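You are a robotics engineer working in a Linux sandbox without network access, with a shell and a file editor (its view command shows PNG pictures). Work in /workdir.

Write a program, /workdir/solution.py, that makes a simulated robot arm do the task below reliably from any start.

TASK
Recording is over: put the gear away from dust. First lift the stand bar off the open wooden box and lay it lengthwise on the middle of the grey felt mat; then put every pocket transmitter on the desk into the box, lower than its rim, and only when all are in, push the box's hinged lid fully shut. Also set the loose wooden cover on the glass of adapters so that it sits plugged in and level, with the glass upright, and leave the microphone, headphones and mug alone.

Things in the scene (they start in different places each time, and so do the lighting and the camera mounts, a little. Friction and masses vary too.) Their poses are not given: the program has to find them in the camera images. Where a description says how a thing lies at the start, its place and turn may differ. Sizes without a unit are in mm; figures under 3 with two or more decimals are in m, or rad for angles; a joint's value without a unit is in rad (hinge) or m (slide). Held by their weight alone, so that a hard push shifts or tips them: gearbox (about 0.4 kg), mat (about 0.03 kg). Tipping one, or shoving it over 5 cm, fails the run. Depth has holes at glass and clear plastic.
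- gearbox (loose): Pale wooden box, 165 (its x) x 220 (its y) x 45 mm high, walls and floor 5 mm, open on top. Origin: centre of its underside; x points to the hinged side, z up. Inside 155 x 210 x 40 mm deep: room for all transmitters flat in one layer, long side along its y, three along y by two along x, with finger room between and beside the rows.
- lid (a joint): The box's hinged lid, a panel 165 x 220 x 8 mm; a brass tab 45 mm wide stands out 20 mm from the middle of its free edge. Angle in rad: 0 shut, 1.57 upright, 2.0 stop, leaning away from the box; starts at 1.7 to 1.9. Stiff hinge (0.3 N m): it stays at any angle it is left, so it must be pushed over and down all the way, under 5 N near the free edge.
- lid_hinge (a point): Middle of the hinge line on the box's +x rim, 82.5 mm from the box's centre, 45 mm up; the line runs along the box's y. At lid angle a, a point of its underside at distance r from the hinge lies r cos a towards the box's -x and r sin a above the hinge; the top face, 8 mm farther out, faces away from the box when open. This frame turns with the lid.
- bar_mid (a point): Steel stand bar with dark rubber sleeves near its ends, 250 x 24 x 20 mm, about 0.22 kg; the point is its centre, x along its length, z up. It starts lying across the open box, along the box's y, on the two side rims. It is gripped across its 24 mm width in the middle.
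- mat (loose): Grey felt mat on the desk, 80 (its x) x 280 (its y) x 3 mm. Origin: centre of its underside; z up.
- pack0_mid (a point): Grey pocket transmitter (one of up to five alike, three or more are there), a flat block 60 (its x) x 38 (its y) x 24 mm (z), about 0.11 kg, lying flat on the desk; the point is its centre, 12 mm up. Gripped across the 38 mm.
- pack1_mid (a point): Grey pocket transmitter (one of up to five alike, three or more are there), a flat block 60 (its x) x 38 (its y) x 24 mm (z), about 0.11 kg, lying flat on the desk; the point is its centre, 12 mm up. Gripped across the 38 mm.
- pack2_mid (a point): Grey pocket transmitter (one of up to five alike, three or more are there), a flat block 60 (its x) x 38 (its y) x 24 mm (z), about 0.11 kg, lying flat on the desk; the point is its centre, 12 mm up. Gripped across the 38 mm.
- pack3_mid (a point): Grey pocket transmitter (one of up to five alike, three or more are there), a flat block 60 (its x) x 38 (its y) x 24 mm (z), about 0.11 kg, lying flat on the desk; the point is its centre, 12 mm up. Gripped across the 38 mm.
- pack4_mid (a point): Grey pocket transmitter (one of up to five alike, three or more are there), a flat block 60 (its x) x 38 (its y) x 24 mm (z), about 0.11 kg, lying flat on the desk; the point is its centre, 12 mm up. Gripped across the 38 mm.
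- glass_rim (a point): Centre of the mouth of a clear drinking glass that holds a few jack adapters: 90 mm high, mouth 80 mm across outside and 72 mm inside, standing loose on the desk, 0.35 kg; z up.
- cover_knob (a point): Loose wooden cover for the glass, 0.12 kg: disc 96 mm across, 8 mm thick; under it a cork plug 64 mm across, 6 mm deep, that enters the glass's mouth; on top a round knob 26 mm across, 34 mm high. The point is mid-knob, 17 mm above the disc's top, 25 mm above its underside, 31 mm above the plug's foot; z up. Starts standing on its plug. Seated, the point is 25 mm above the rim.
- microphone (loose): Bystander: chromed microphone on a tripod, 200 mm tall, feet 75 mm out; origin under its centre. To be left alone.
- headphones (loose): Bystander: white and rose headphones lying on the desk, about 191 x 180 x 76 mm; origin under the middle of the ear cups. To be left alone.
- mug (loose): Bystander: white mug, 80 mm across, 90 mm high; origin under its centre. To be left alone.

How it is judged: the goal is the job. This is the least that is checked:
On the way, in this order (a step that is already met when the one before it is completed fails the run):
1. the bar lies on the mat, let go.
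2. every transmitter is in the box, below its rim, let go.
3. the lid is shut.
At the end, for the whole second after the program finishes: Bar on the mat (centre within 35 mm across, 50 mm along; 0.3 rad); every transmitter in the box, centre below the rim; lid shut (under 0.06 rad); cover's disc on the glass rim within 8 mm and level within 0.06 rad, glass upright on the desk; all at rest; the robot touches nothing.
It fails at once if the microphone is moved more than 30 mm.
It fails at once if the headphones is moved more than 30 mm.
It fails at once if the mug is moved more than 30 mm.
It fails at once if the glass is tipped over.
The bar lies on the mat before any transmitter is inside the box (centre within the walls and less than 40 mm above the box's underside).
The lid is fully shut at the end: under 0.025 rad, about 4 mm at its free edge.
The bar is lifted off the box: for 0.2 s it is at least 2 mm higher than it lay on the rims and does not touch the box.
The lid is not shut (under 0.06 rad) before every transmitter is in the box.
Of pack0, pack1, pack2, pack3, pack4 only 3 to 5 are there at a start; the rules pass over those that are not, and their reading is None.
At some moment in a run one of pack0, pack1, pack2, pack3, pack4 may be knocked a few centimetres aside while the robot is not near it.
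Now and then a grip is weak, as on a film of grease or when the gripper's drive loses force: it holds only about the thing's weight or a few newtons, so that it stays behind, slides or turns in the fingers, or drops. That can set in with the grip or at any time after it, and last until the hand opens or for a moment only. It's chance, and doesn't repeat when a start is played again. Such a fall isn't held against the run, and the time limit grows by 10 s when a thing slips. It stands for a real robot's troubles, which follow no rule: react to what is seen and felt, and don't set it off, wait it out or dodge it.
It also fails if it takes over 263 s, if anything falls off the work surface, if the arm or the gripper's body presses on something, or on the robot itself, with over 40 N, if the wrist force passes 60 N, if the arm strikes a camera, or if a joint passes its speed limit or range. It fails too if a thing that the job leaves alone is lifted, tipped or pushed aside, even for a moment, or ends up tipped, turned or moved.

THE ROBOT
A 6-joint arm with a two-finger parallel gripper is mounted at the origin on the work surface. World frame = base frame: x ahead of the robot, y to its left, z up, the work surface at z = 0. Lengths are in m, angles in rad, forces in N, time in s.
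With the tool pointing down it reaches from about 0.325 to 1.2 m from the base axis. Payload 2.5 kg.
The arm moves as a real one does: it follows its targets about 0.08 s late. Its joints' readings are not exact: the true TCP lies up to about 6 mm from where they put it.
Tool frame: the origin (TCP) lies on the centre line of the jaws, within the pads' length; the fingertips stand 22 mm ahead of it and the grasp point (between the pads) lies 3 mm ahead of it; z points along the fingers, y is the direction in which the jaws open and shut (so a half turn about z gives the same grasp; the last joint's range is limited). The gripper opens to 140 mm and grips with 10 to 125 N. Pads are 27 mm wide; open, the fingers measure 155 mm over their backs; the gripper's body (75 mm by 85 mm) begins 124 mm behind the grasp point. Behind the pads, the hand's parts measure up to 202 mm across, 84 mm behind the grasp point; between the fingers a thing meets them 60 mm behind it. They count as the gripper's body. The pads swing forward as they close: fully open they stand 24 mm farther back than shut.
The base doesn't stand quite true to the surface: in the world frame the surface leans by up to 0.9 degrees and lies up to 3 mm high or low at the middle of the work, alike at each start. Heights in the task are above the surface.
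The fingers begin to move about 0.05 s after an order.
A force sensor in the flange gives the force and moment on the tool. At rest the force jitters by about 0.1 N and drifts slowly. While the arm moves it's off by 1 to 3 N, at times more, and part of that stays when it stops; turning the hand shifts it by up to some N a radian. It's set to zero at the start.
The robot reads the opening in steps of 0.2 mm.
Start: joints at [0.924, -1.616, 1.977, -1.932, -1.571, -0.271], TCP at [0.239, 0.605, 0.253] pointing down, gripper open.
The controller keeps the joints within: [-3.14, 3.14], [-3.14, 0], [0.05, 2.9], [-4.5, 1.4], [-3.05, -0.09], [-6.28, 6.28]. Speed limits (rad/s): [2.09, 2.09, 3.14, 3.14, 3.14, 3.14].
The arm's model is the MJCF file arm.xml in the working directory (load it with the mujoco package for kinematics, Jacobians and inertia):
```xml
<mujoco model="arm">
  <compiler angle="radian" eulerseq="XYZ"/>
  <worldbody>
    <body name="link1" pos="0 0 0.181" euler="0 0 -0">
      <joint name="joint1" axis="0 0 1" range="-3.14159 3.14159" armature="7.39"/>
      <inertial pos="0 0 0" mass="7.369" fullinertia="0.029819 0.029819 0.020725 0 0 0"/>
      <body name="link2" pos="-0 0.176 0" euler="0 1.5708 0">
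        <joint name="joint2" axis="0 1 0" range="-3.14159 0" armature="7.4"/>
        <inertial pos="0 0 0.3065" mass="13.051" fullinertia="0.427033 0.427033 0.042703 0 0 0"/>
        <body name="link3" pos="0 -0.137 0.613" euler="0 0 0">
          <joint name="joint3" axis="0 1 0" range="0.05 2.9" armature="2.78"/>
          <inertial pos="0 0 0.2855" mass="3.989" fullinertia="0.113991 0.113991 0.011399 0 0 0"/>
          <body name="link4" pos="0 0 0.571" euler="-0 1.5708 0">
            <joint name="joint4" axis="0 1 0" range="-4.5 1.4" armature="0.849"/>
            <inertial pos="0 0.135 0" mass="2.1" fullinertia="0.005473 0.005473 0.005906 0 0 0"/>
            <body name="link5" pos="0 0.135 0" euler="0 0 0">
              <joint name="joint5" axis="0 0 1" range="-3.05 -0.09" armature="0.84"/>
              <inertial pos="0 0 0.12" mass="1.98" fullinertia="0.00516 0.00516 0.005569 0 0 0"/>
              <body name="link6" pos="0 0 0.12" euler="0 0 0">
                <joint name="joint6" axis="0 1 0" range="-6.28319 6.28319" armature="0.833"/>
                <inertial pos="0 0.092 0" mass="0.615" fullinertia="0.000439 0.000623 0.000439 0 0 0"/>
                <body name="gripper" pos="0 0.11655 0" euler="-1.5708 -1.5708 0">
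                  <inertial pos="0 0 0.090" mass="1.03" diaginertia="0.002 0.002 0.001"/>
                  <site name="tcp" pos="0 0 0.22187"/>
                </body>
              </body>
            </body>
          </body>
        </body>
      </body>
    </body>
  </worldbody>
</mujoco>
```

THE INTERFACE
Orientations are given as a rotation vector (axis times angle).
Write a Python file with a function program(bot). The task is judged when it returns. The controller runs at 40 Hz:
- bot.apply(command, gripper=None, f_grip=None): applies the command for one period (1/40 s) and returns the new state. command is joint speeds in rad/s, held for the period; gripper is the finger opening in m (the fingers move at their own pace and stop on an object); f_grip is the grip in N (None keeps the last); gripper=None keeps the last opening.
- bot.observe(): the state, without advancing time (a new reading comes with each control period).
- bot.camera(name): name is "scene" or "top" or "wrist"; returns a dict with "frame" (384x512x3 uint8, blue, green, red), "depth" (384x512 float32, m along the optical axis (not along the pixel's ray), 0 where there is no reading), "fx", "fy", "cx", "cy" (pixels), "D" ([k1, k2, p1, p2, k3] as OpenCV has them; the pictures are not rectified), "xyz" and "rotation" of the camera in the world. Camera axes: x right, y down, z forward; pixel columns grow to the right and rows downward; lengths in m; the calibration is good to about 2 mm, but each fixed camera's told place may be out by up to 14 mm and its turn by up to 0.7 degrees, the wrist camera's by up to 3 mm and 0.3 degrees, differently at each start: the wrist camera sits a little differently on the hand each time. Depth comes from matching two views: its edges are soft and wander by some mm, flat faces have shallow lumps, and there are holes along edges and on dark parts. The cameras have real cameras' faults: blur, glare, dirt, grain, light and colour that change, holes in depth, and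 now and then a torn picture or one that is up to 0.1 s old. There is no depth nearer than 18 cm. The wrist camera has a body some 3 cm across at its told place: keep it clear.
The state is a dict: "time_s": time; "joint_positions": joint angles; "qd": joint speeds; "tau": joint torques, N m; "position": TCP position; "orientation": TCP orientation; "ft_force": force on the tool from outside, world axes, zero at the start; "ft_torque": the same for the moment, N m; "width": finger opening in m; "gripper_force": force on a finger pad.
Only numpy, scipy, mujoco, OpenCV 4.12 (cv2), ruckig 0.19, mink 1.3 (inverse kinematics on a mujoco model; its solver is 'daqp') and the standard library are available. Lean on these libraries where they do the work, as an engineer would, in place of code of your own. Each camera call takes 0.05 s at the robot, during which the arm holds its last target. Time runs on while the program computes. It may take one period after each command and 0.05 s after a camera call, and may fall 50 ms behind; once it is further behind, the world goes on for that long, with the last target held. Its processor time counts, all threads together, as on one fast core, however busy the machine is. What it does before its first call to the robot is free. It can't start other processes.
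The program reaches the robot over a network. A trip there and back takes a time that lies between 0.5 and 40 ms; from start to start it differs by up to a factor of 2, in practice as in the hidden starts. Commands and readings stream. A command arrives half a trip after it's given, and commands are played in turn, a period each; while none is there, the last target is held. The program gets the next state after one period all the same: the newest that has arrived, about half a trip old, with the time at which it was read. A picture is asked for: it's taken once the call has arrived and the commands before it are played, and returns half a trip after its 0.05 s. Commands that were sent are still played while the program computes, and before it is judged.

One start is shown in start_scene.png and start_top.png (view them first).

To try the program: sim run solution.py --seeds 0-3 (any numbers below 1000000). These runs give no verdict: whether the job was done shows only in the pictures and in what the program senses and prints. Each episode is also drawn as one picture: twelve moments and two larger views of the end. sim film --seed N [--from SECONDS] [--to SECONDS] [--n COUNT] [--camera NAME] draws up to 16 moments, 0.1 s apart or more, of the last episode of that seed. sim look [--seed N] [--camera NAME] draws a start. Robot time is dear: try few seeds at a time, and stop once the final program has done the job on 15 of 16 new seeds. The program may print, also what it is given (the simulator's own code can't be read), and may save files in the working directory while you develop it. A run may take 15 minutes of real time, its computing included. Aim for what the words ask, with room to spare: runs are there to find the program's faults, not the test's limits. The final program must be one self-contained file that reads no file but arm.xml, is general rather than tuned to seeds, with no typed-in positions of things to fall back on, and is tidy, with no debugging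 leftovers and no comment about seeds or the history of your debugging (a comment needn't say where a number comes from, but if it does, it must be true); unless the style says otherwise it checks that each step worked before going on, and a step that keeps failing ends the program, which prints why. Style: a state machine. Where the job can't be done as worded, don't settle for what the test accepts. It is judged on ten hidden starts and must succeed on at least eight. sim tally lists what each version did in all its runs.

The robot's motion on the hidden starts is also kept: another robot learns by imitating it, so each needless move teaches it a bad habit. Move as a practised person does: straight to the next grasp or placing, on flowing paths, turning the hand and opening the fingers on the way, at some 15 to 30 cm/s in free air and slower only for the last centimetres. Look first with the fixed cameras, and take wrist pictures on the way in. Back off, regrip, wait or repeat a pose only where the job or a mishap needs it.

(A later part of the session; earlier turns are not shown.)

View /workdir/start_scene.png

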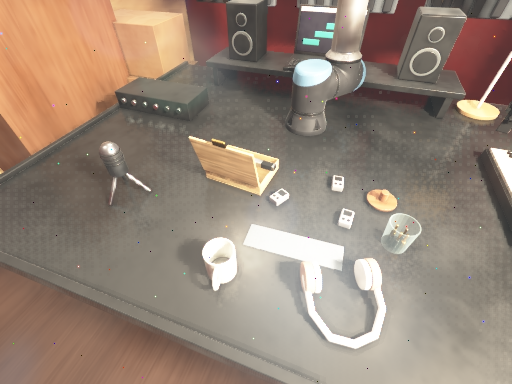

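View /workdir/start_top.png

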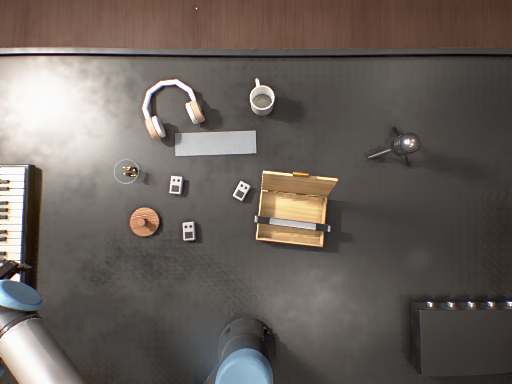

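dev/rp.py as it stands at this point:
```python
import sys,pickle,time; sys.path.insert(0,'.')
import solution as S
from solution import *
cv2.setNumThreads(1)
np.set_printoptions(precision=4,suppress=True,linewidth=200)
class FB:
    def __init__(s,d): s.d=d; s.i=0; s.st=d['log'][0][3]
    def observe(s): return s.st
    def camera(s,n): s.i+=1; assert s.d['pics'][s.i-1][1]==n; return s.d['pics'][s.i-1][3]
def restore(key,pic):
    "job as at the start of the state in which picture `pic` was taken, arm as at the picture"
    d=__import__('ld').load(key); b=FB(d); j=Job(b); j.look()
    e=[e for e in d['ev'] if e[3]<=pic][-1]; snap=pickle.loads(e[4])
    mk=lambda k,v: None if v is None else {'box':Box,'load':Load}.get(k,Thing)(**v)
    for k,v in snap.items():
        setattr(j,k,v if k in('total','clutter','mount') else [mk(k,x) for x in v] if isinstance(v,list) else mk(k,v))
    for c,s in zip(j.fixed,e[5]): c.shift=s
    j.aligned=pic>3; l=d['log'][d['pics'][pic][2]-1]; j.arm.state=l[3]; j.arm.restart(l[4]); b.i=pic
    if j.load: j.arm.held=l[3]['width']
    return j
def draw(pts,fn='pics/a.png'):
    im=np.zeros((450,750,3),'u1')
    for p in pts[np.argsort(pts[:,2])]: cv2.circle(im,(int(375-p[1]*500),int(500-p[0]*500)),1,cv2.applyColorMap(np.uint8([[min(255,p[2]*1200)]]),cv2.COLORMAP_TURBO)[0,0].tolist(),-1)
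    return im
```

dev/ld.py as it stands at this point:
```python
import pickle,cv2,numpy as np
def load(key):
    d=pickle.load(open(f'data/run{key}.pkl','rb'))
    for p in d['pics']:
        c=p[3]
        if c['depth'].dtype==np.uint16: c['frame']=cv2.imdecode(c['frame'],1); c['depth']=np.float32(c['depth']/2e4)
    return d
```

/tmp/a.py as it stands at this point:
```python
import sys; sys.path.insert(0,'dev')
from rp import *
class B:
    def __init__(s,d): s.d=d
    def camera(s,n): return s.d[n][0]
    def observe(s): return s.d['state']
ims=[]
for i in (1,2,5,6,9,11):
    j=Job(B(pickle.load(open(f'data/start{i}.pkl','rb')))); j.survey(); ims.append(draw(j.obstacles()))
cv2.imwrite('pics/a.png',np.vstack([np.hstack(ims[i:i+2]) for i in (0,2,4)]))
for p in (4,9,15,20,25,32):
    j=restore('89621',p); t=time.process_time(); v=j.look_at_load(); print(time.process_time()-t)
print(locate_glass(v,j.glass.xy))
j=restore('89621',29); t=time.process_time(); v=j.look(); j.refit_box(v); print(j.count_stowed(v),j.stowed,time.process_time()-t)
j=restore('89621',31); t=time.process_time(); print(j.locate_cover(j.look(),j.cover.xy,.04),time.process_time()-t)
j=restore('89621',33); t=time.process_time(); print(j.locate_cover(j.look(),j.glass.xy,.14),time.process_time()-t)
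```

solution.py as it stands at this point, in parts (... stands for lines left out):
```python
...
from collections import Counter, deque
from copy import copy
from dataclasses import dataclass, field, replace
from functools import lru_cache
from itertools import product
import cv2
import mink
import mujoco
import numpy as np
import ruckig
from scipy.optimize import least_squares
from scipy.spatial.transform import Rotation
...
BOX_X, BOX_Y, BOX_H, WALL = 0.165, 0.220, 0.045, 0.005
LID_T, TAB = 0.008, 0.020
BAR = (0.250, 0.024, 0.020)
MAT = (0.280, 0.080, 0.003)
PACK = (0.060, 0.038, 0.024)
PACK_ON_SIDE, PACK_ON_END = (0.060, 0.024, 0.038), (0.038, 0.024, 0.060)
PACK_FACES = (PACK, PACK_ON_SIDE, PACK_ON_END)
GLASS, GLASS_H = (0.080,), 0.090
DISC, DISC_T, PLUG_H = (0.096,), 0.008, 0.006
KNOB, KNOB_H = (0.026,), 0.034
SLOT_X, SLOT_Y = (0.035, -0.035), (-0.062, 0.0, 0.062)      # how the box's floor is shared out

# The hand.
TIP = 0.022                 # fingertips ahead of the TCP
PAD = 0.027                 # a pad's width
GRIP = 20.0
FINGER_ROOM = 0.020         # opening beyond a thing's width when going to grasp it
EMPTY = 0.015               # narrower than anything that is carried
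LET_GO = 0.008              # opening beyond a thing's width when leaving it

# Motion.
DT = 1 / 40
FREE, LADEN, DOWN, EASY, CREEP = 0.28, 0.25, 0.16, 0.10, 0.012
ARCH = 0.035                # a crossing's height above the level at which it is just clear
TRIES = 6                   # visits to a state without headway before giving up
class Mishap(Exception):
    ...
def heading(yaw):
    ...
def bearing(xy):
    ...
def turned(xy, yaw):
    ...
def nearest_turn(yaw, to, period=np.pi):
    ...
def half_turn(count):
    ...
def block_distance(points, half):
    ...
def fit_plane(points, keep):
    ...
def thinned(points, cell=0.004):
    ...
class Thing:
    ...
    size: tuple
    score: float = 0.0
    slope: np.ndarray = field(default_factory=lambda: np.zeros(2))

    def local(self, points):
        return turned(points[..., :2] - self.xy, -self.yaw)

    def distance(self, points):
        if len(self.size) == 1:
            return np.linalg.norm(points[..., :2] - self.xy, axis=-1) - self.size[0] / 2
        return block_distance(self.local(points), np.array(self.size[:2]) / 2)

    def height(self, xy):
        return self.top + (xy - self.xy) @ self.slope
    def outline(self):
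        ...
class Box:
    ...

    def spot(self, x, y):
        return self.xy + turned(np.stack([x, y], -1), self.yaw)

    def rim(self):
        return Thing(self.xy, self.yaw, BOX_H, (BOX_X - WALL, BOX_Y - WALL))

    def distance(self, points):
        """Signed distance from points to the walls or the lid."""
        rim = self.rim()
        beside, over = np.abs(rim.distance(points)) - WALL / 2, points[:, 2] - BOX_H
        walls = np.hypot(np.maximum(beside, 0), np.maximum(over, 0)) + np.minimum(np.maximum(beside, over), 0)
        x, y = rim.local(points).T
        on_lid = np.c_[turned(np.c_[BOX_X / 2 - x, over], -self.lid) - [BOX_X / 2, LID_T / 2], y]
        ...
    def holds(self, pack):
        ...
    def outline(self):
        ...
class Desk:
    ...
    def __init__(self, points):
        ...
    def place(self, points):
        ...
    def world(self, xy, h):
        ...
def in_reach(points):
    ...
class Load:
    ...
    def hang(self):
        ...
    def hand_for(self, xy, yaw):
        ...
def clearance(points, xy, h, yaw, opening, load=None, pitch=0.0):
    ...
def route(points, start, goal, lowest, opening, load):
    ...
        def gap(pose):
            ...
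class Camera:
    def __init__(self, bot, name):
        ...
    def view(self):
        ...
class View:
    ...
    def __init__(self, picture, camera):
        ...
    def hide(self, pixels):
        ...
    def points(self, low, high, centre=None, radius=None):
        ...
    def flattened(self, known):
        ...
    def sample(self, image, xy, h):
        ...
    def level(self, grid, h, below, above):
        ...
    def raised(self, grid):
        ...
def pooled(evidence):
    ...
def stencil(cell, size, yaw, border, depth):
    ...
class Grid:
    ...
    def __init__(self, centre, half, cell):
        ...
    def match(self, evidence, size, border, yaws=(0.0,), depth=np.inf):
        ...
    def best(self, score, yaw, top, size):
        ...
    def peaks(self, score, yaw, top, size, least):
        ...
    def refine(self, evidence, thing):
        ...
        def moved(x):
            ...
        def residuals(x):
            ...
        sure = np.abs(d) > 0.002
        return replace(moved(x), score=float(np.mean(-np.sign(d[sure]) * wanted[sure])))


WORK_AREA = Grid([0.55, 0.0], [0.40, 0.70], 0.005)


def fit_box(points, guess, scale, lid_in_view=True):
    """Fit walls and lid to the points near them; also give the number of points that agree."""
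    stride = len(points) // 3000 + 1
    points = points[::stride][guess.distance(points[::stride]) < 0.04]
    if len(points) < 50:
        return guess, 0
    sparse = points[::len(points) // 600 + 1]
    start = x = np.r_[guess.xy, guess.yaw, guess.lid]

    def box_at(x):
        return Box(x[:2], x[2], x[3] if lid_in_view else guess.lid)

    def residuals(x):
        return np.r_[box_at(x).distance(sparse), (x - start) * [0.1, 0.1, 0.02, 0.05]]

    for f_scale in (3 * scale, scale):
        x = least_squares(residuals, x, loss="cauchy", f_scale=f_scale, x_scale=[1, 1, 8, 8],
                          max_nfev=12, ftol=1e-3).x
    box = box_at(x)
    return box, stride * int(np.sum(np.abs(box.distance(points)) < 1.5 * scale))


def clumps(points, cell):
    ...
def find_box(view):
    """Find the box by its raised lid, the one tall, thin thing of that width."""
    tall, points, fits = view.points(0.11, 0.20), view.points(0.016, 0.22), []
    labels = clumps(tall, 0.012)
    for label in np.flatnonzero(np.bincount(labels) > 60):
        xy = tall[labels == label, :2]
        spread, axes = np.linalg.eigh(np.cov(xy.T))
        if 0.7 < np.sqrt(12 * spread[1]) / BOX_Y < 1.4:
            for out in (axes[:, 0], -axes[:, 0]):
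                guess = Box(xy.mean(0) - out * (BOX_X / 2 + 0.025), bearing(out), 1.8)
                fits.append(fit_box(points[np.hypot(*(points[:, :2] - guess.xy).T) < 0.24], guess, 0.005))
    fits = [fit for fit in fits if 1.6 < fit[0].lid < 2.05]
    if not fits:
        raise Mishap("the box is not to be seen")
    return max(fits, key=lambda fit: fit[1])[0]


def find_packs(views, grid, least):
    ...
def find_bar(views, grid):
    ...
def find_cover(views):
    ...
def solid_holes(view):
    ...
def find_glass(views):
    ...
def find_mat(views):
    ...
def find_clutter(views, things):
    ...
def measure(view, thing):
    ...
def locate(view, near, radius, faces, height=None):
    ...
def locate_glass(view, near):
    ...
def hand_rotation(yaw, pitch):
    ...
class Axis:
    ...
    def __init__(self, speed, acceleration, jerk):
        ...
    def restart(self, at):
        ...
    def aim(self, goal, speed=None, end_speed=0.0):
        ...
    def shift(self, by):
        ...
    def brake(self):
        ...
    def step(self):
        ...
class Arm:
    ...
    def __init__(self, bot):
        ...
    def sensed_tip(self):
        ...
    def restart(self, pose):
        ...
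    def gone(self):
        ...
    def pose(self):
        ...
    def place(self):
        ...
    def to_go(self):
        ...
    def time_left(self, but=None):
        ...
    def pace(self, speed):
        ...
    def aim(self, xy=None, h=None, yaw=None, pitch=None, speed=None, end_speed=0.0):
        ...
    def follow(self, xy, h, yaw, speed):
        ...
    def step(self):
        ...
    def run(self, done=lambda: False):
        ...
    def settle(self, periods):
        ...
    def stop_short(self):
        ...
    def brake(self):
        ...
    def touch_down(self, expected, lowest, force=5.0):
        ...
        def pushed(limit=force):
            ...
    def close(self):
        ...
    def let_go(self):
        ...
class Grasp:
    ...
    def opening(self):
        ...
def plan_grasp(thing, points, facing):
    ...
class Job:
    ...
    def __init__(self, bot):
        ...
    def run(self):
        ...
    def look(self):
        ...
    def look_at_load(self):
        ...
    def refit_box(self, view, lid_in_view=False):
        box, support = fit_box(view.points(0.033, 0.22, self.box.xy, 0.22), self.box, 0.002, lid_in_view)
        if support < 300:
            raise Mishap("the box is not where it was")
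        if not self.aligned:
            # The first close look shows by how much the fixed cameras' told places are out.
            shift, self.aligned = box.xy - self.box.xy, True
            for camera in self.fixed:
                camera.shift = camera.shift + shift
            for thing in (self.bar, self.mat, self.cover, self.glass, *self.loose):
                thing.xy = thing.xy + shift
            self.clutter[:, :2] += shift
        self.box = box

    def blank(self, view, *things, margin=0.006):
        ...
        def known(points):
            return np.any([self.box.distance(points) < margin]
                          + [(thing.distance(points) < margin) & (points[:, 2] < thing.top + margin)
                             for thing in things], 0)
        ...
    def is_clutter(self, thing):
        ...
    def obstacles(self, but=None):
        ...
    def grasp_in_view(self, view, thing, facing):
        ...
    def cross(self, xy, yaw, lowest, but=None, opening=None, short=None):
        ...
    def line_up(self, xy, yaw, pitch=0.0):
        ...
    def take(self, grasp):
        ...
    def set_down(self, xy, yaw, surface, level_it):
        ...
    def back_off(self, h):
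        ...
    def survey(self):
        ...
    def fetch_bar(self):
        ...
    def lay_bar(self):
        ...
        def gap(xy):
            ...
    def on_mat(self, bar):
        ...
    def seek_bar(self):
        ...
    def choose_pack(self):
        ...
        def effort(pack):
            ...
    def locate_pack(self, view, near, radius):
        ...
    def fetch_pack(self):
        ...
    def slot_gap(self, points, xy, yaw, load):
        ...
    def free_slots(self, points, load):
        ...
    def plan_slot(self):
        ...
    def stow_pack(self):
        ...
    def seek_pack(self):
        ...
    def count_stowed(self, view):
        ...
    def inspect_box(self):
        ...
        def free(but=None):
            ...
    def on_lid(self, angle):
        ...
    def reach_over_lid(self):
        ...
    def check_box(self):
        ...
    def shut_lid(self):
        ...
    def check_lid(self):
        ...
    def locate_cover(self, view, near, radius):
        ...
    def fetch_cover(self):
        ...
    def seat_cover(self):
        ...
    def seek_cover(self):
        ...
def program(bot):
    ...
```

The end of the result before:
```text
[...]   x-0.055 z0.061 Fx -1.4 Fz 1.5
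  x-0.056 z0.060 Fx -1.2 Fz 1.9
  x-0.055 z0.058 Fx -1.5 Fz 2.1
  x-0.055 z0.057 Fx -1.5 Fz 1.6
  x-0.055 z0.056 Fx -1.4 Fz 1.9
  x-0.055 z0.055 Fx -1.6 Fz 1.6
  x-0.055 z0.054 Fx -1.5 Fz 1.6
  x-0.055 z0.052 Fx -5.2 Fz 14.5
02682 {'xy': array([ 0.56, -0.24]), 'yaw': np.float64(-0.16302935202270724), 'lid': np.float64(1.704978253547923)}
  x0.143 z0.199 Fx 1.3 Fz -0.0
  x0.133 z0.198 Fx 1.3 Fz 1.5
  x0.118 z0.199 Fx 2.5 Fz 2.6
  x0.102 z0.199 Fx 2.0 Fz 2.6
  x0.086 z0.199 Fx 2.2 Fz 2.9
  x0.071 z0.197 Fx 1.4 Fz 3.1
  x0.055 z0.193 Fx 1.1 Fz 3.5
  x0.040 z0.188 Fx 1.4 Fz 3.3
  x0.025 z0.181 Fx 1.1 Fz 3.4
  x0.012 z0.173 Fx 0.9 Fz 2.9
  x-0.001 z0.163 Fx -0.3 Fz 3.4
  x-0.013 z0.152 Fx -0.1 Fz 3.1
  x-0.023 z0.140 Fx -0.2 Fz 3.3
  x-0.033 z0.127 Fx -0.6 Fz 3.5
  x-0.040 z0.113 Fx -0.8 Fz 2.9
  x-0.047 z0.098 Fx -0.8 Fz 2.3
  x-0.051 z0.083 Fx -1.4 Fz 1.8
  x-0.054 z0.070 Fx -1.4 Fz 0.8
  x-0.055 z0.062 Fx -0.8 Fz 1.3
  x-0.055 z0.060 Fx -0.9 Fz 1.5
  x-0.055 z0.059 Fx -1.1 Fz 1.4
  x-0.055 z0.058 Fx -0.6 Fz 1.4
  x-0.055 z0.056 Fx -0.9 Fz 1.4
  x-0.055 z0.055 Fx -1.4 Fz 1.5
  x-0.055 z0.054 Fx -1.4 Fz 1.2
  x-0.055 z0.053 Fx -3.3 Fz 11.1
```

```bash
cd /workdir; cat > dev/exp2_tail.py <<'E'
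np.set_printoptions(precision=3,suppress=True,linewidth=200)
def program(bot):
    cv2.setNumThreads(1)
    j=Job(bot); a=j.arm; j.survey()
    def see():
        j.reach_over_lid(); a.run(); j.refit_box(j.look(),True); print(j.box)
    def push(path,v,n):
        a.aim(xy=path[0,:2]); a.run(); a.aim(h=path[0,2],speed=.15); a.run(); a.settle(12); f0=a.state['ft_force']
        a.follow(path[:,:2],path[:,2],np.zeros(len(path)),v); F=[]
        while a.time_left()>0: a.step(); F.append(a.state['ft_force']-f0)
        a.settle(8); F+= [a.state['ft_force']-f0]*n; F=np.array(F); h=heading(j.box.yaw)
        print(' H',np.array([F[i:i+n,:2].mean(0)@h for i in range(0,len(F),n)]).round(1)); print(' V',np.array([F[i:i+n,2].mean(0) for i in range(0,len(F),n)]).round(1))
        a.aim(xy=a.place[:2]+.01*h*np.sign((path[0,:2]-path[-1,:2])@h)); a.run()
    def P(l): return np.array([np.r_[j.box.spot(x,y),h] for x,y,h in l])
    def tab(t): return BOX_X/2-.185*np.cos(t)+.008*np.sin(t)+PAD/2, BOX_H+.185*np.sin(t)-.025
    see(); see()
    t=j.box.lid
    print('flat slow'); push(P([(tab(t)[0]+d,0,.197) for d in np.linspace(.008,-.012,20)]),.015,5); see(); t=j.box.lid
    print('arc slow'); push(P([(tab(u)[0],0,tab(u)[1]) for u in np.linspace(t+.04,t-.07,20)]),.015,5); see(); t=j.box.lid
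    print('arc fast'); push(P([(tab(u)[0],0,tab(u)[1]) for u in np.linspace(t+.06,t-.12,20)]),.1,2); see()
    print('box'); j.cross(j.box.spot(-.11,0.),j.box.yaw+np.pi,.10); a.run(); push(P([(x,0,.025) for x in np.linspace(-.104,-.08,20)]),.015,5); see()
E
python - <<'E'
open('dev/exp2.py','w').write(open('solution.py').read()+open('dev/exp2_tail.py').read())
E
sim run dev/exp2.py --seeds 1,3
```

```bash
cd /workdir; sim film --seed 7 --from 26.5 --to 30.3 --n 12 --camera wrist
```

```text
seed 1: ran (28.53 s, 0.79 s of it while the program computed)
  peaks (forces smoothed over 0.04 s; joint_speed as a share of its limit): {'wrist_N': 2.85, 'joint_speed': 0.49}
  printed:
    Box(xy=array([ 0.496, -0.115]), yaw=np.float64(0.18402223663786563), lid=np.float64(1.8624152325762082))
    Box(xy=array([ 0.497, -0.117]), yaw=np.float64(0.18459430432428922), lid=np.float64(1.8608248145957258))
    flat slow
     H [0.2 1.3 1.2 1.1 1.1 1.1 1.6 1.6 1.5 1.6 1.7 1.1 1.4]
     V [-0.4 -0.6 -0.9 -1.2 -1.  -0.9 -1.2 -0.6 -1.  -0.9 -0.8 -1.1 -1.1]
    Box(xy=array([ 0.485, -0.119]), yaw=np.float64(0.1823782087045053), lid=np.float64(1.867752622148155))
    arc slow
     H [-0.   0.1 -0.1 -0.5 -0.4  0.1  1.1  1.1  1.   0.9  0.7  0.8  0.9]
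     V [-0.1  0.  -0.  -0.2 -0.3 -0.6 -1.4 -1.3 -1.3 -1.3 -0.7 -0.8 -0.9]
    Box(xy=array([ 0.474, -0.121]), yaw=np.float64(0.18315766824051083), lid=np.float64(1.8653938574525633))
    arc fast
     H [-0.2 -0.1  0.1  0.2  0.5  0.1  1.   1.8  1.   0.5  0.   0.   0.7  1. ]
     V [-0.1 -0.3 -0.4 -0.7 -0.5 -0.7 -1.4 -2.2 -1.5 -1.5 -0.8 -0.7 -1.  -1. ]
    Box(xy=array([ 0.459, -0.125]), yaw=np.float64(0.1869628591087569), lid=np.float64(1.7867923476512275))
    box
     H [-0.2 -0.3 -0.4 -0.2 -0.7 -2.3 -2.3 -2.  -2.4 -2.2 -2.4 -2.2 -2.3 -1.9 -2.7]
     V [-0.1  0.3  0.2 -0.   0.5  1.1  1.   0.9  0.9  0.8  0.8  0.7  0.8  0.6  1.5]
    Box(xy=array([ 0.476, -0.121]), yaw=np.float64(0.18805097789036174), lid=np.float64(1.8389818610457878))
seed 3: stopped at 11.12 s: the program stopped with an error, or used up its computing time (11.12 s, 0.64 s of it while the program computed)
  peaks (forces smoothed over 0.04 s; joint_speed as a share of its limit): {'wrist_N': 24.37, 'joint_speed': 0.44}
  printed:
    Traceback (most recent call last):
      File "/workdir/dev/exp2.py", line 1267, in program
        print('arc slow'); push(P([(tab(u)[0],0,tab(u)[1]) for u in np.linspace(t+.04,t-.07,20)]),.015,5); see(); t=j.box.lid
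                           ~~~~^^^^^^^^^^^^^^^^^^^^^^^^^^^^^^^^^^^^^^^^^^^^^^^^^^^^^^^^^^^^^^^^^^^^^^^^^^
      File "/workdir/dev/exp2.py", line 1256, in push
        a.aim(xy=path[0,:2]); a.run(); a.aim(h=path[0,2],speed=.15); a.run(); a.settle(12); f0=a.state['ft_force']
                                                                     ~~~~~^^
      File "/workdir/dev/exp2.py", line 673, in run
        raise Mishap("the hand ran into something")
    program.Mishap: the hand ran into something
    Box(xy=array([ 0.558, -0.198]), yaw=np.float64(0.035389901806572685), lid=np.float64(1.8859027074987833))
    Box(xy=array([ 0.557, -0.199]), yaw=np.float64(0.035244914646927486), lid=np.float64(1.8868844045319972))
    flat slow
     H [0.4 0.2 0.6 0.8 0.6 1.9 2.1 2.2 2.  2.2 2.  2.1 1.9]
     V [ 0.  -0.1 -0.3  0.  -0.2 -0.3 -0.4 -0.7 -0.8 -0.6 -0.8 -0.9 -0.9]
    Box(xy=array([ 0.546, -0.199]), yaw=np.float64(0.038519829492293024), lid=np.float64(1.830145656381174))
    arc slow
seed 1 drawn, picture: /workdir/pics/film_25_1.png
seed 3 drawn, picture: /workdir/pics/film_25_3.png
2 run
```

```text
picture: /workdir/pics/part_2_7.png
```

View /workdir/pics/part_2_7.png

View /workdir/pics/film_25_3.png

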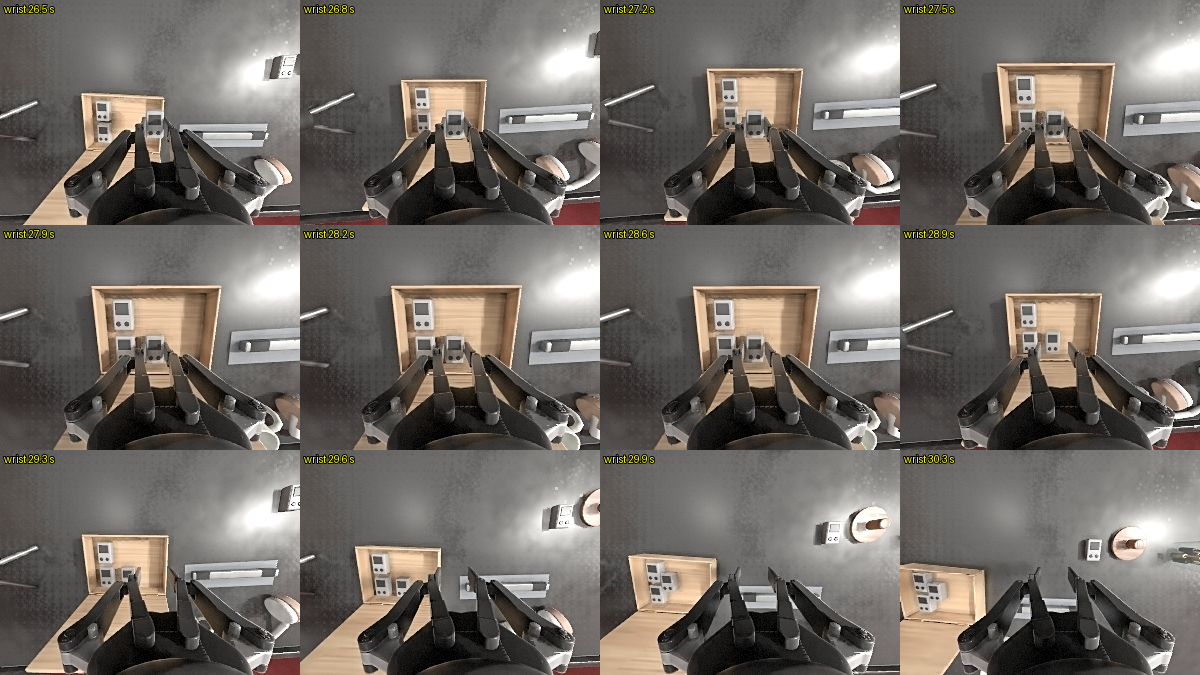

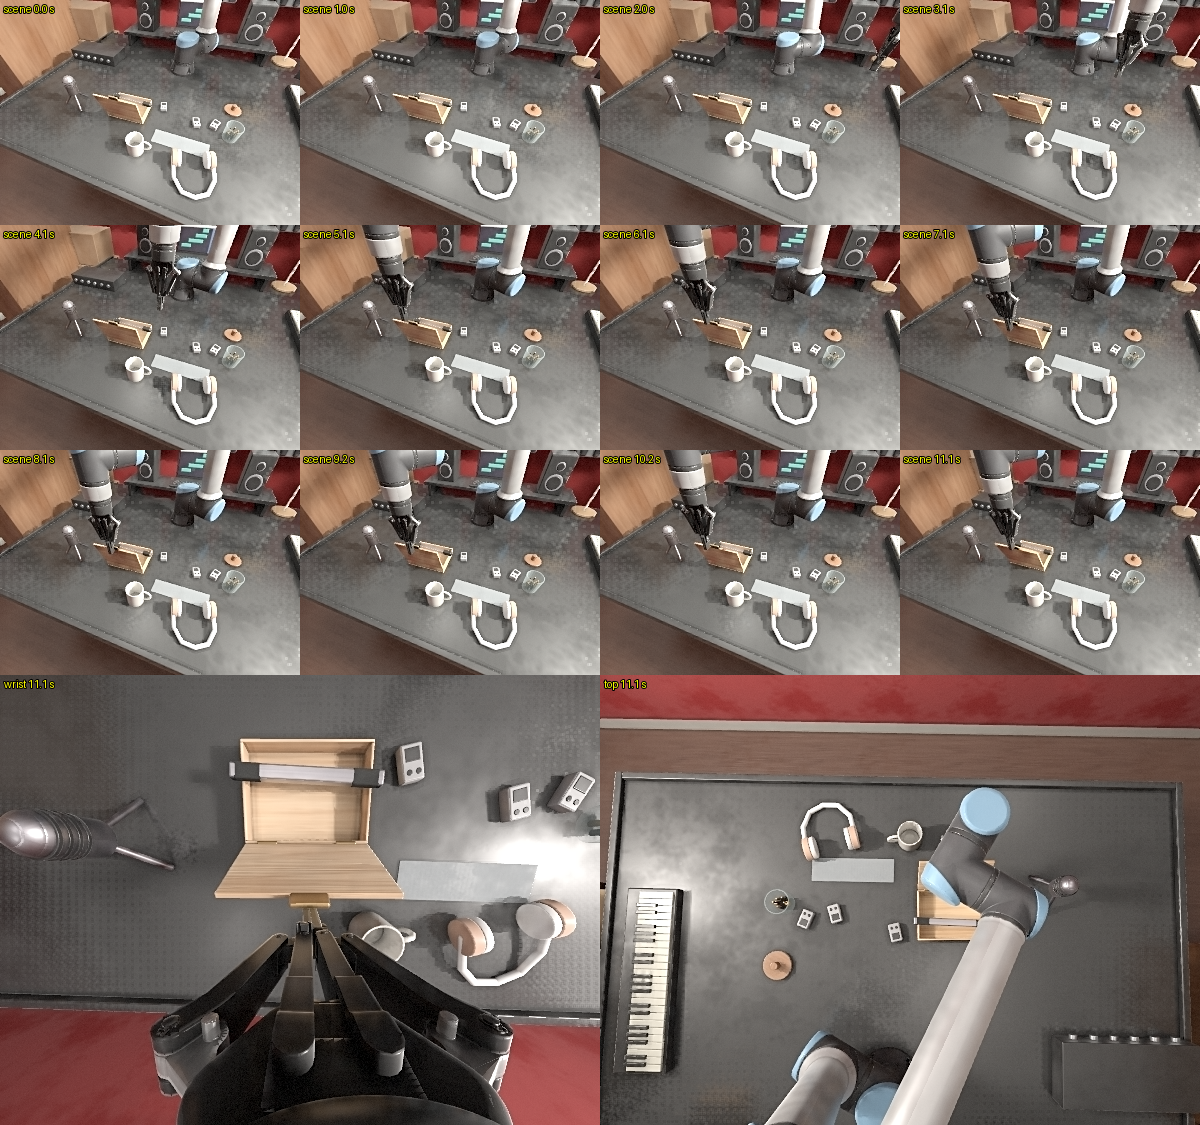

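```bash
cd /workdir; cat > /tmp/e.py <<'E'
exec(open('dev/ed.py').read())
between("    def distance(self, points):\n        \"\"\"Signed distance from points to the walls","    def holds",'''    def on_lid(self, points):
        """Points in the lid's axes: out from the hinge, out from its underside, along the hinge."""
        x, y = self.rim().local(points).T
        return np.c_[turned(np.c_[BOX_X / 2 - x, points[:, 2] - BOX_H], -self.lid), y]

    def distance(self, points, lid_face=LID_T / 2):
        """Distance from points to the walls' mid-planes or to a plane of the lid."""
        walls = np.hypot(self.rim().distance(points), np.maximum(points[:, 2] - BOX_H, 0))
        lid = block_distance(self.on_lid(points) - [BOX_X / 2, lid_face, 0], np.array([BOX_X, 0, BOX_Y]) / 2)
        return np.minimum(walls, lid)

''')
rep("def fit_box(points, guess, scale, lid_in_view=True):","def fit_box(view, low, guess, scale, lid_in_view=True):")
rep('''"""Fit walls and lid to the points near them; also give the number of points that agree."""
''','''"""Fit walls and lid to the points near them, above a height; also give how many points agree."""
    points = view.points(low, 0.22, guess.xy, 0.24)
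    face = LID_T * (guess.on_lid(view.origin[None])[0, 1] > 0)
''')
rep("box_at(x).distance(sparse)","box_at(x).distance(sparse, face)")
rep("np.abs(box.distance(points)) < 1.5 * scale","box.distance(points, face) < 2 * scale")
rep("max_nfev=12, ftol=1e-3","max_nfev=15, ftol=1e-4")
rep("tall, points, fits = view.points(0.11, 0.20), view.points(0.016, 0.22), []","tall, fits = view.points(0.11, 0.20), []")
rep("fit_box(points[np.hypot(*(points[:, :2] - guess.xy).T) < 0.24], guess, 0.005)","fit_box(view, 0.016, guess, 0.005)")
rep("fit_box(view.points(0.033, 0.22, self.box.xy, 0.22), self.box, 0.002, lid_in_view)","fit_box(view, 0.035, self.box, 0.0025, lid_in_view)")
rep("[self.box.distance(points) < margin]","[self.box.distance(points) < margin + WALL / 2]")
rep("GRIP = 20.0","GRIP = 14.0")
save()
E
python /tmp/e.py; cat > /tmp/a.py <<'E'
import sys; sys.path.insert(0,'dev')
from rp import *
import ld
for key in ('85739','94131','02682'):
  d=ld.load(key); print(key)
  for i,p in enumerate(d['pics']):
    if p[1]=='wrist' and (p[0] in('fetch_bar','check_box') or p[0]=='stow_pack' and d['pics'][i+1][0]=='stow_pack'):
        j=restore(key,i); b=j.box; v=j.look_at_load() if j.load else j.look(); out=[]; t=time.process_time()
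        for dx,dl in ((0,0),(.012,0),(-.012,.05)):
            j.box=Box(b.xy+[dx,dx],b.yaw,b.lid+dl*(not j.load)); j.aligned=True; j.refit_box(v,not j.load); out.append(np.r_[j.box.xy,j.box.yaw,j.box.lid])
        print('\r',p[0],*out,'%.3f'%((time.process_time()-t)/3),' '*30)
E
python /tmp/a.py | sed 's/.*\r//'
cat > dev/exp2_tail.py <<'E'
np.set_printoptions(precision=3,suppress=True,linewidth=200)
def program(bot):
    cv2.setNumThreads(1)
    j=Job(bot); a=j.arm; j.survey()
    j.reach_over_lid(); a.run(); j.refit_box(j.look(),True); b=j.box; print(b)
    def P(t):
        r=.185
        if t>np.pi/2: x=BOX_X/2-r*np.cos(t)+LID_T*np.sin(t)+PAD/2; h=BOX_H+.150-LIFT*r*(np.sin(KNEE)-np.sin(max(t,KNEE)))
        else: x=BOX_X/2-.15*np.cos(t)+LID_T*np.sin(t)+PAD/2; h=BOX_H+.15*np.sin(t)+LID_T*np.cos(t)
        return np.r_[b.spot(x,0.),h]
    path=np.array([P(t) for t in np.linspace(b.lid+.2,.9,100)])
    a.aim(xy=path[0,:2]); a.run(); a.aim(h=path[0,2],speed=.15); a.run()
    a.way.plan.max_acceleration=[1.5]; a.way.plan.max_jerk=[15]
    a.follow(path[:,:2],path[:,2],np.zeros(100),V); a.run()
    a.aim(h=.25,speed=.2); a.run(); j.box.lid=.9; j.refit_box(j.look(),True); print(j.box,'slide',b.rim().local(j.box.xy))
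E
for p in "V=.25;LIFT=1.2;KNEE=1.78" "V=.12;LIFT=1.2;KNEE=1.78"; do (cat solution.py; echo "$p"; cat dev/exp2_tail.py) > dev/exp2.py; echo $p; sim run dev/exp2.py --seeds 1,3 | grep -v drawn; done
```

```text
85739
 fetch_bar [ 0.3767 -0.3554 -0.1869  1.7448] [ 0.3768 -0.3551 -0.1876  1.7429] [ 0.3765 -0.3561 -0.1873  1.7451] 0.024                               
 stow_pack [ 0.3779 -0.3529 -0.1862  1.7408] [ 0.3778 -0.3529 -0.1864  1.7408] [ 0.3778 -0.3529 -0.186   1.7408] 0.015                               
 stow_pack [ 0.3768 -0.3525 -0.1858  1.7408] [ 0.3768 -0.3524 -0.1841  1.7408] [ 0.3767 -0.3524 -0.1832  1.7408] 0.011                               
 stow_pack [ 0.3786 -0.3518 -0.1876  1.7408] [ 0.3785 -0.3519 -0.1879  1.7408] [ 0.3785 -0.3518 -0.1872  1.7408] 0.012                               
 check_box [ 0.3783 -0.3529 -0.1879  1.7417] [ 0.3783 -0.3528 -0.1872  1.7415] [ 0.3783 -0.3529 -0.1879  1.7417] 0.015                               
94131
 fetch_bar [ 0.5378 -0.282  -0.0488  1.8321] [ 0.538  -0.2816 -0.0451  1.8317] [ 0.5381 -0.2818 -0.0479  1.8298] 0.014                               
 fetch_bar [ 0.5384 -0.2819 -0.0477  1.8253] [ 0.5379 -0.2813 -0.0513  1.8314] [ 0.5382 -0.2821 -0.0476  1.8287] 0.013                               
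 stow_pack [ 0.5371 -0.2822 -0.046   1.8296] [ 0.5371 -0.2825 -0.0465  1.8296] [ 0.5371 -0.2825 -0.046   1.8296] 0.013                               
 stow_pack [ 0.5364 -0.2824 -0.0478  1.8296] [ 0.5364 -0.2825 -0.0483  1.8296] [ 0.5364 -0.2822 -0.0486  1.8296] 0.012                               
 stow_pack [ 0.5378 -0.2818 -0.0465  1.8296] [ 0.5378 -0.2811 -0.0457  1.8296] [ 0.5377 -0.2819 -0.0463  1.8296] 0.012                               
 stow_pack [ 0.5371 -0.2803 -0.045   1.8296] [ 0.537  -0.2801 -0.0448  1.8296] [ 0.5371 -0.2802 -0.0439  1.8296] 0.012                               
 stow_pack [ 0.5384 -0.2797 -0.0454  1.8296] [ 0.5384 -0.2794 -0.0448  1.8296] [ 0.5384 -0.2796 -0.0458  1.8296] 0.013                               
 check_box [ 0.5384 -0.2835 -0.0467  1.8324] [ 0.5384 -0.2833 -0.0466  1.833 ] [ 0.5385 -0.2833 -0.0462  1.8314] 0.013                               
02682
 fetch_bar [ 0.5557 -0.2439 -0.1645  1.7053] [ 0.5562 -0.2438 -0.1635  1.7   ] [ 0.5557 -0.2444 -0.1658  1.7033] 0.024                               
 stow_pack [ 0.5563 -0.2447 -0.1621  1.7002] [ 0.5563 -0.2448 -0.1622  1.7002] [ 0.5563 -0.2447 -0.1625  1.7002] 0.022                               
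 stow_pack [ 0.5556 -0.2443 -0.1654  1.7002] [ 0.5556 -0.2442 -0.1642  1.7002] [ 0.5555 -0.2442 -0.1654  1.7002] 0.020                               
 stow_pack [ 0.5572 -0.2428 -0.1625  1.7002] [ 0.5571 -0.2428 -0.1642  1.7002] [ 0.5571 -0.2427 -0.1627  1.7002] 0.019                               
 stow_pack [ 0.5564 -0.2403 -0.158   1.7002] [ 0.5563 -0.2404 -0.1596  1.7002] [ 0.5564 -0.2402 -0.1583  1.7002] 0.018                               
 check_box [ 0.5577 -0.2422 -0.1626  1.7077] [ 0.5577 -0.2422 -0.1626  1.7077] [ 0.5577 -0.2422 -0.1626  1.7079] 0.020                               
V=.25;LIFT=1.2;KNEE=1.78
seed 1: ran (9.87 s, 1.19 s of it while the program computed)
  peaks (forces smoothed over 0.04 s; joint_speed as a share of its limit): {'wrist_N': 4.17, 'joint_speed': 0.49}
  printed:
    Box(xy=array([ 0.504, -0.117]), yaw=np.float64(0.1845996606616776), lid=np.float64(1.8683981738327906))
    Box(xy=array([ 0.396, -0.135]), yaw=np.float64(0.16340112199611198), lid=np.float64(1.6170051912830625)) slide [-0.11   0.002]
seed 3: ran (9.66 s, 0.57 s of it while the program computed)
  peaks (forces smoothed over 0.04 s; joint_speed as a share of its limit): {'wrist_N': 3.75, 'joint_speed': 0.44}
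  printed:
    Box(xy=array([ 0.558, -0.198]), yaw=np.float64(0.03632875152369595), lid=np.float64(1.8846258624181702))
    Box(xy=array([ 0.423, -0.202]), yaw=np.float64(0.030512535713500155), lid=np.float64(1.7435784928430091)) slide [-0.135  0.001]
2 run
V=.12;LIFT=1.2;KNEE=1.78
seed 1: ran (10.48 s, 1.07 s of it while the program computed)
  peaks (forces smoothed over 0.04 s; joint_speed as a share of its limit): {'wrist_N': 3.4, 'joint_speed': 0.49}
  printed:
    Box(xy=array([ 0.504, -0.117]), yaw=np.float64(0.18573943226147993), lid=np.float64(1.8688597958855455))
    Box(xy=array([ 0.358, -0.142]), yaw=np.float64(0.1616928917508341), lid=np.float64(1.8241515794965206)) slide [-0.149  0.002]
seed 3: ran (10.19 s, 0.36 s of it while the program computed)
  peaks (forces smoothed over 0.04 s; joint_speed as a share of its limit): {'wrist_N': 3.16, 'joint_speed': 0.44}
  printed:
    Box(xy=array([ 0.558, -0.199]), yaw=np.float64(0.035209525965810784), lid=np.float64(1.886032450072534))
    Box(xy=array([ 0.405, -0.203]), yaw=np.float64(0.02750660664025488), lid=np.float64(1.843467458758129)) slide [-0.153  0.001]
2 run
```

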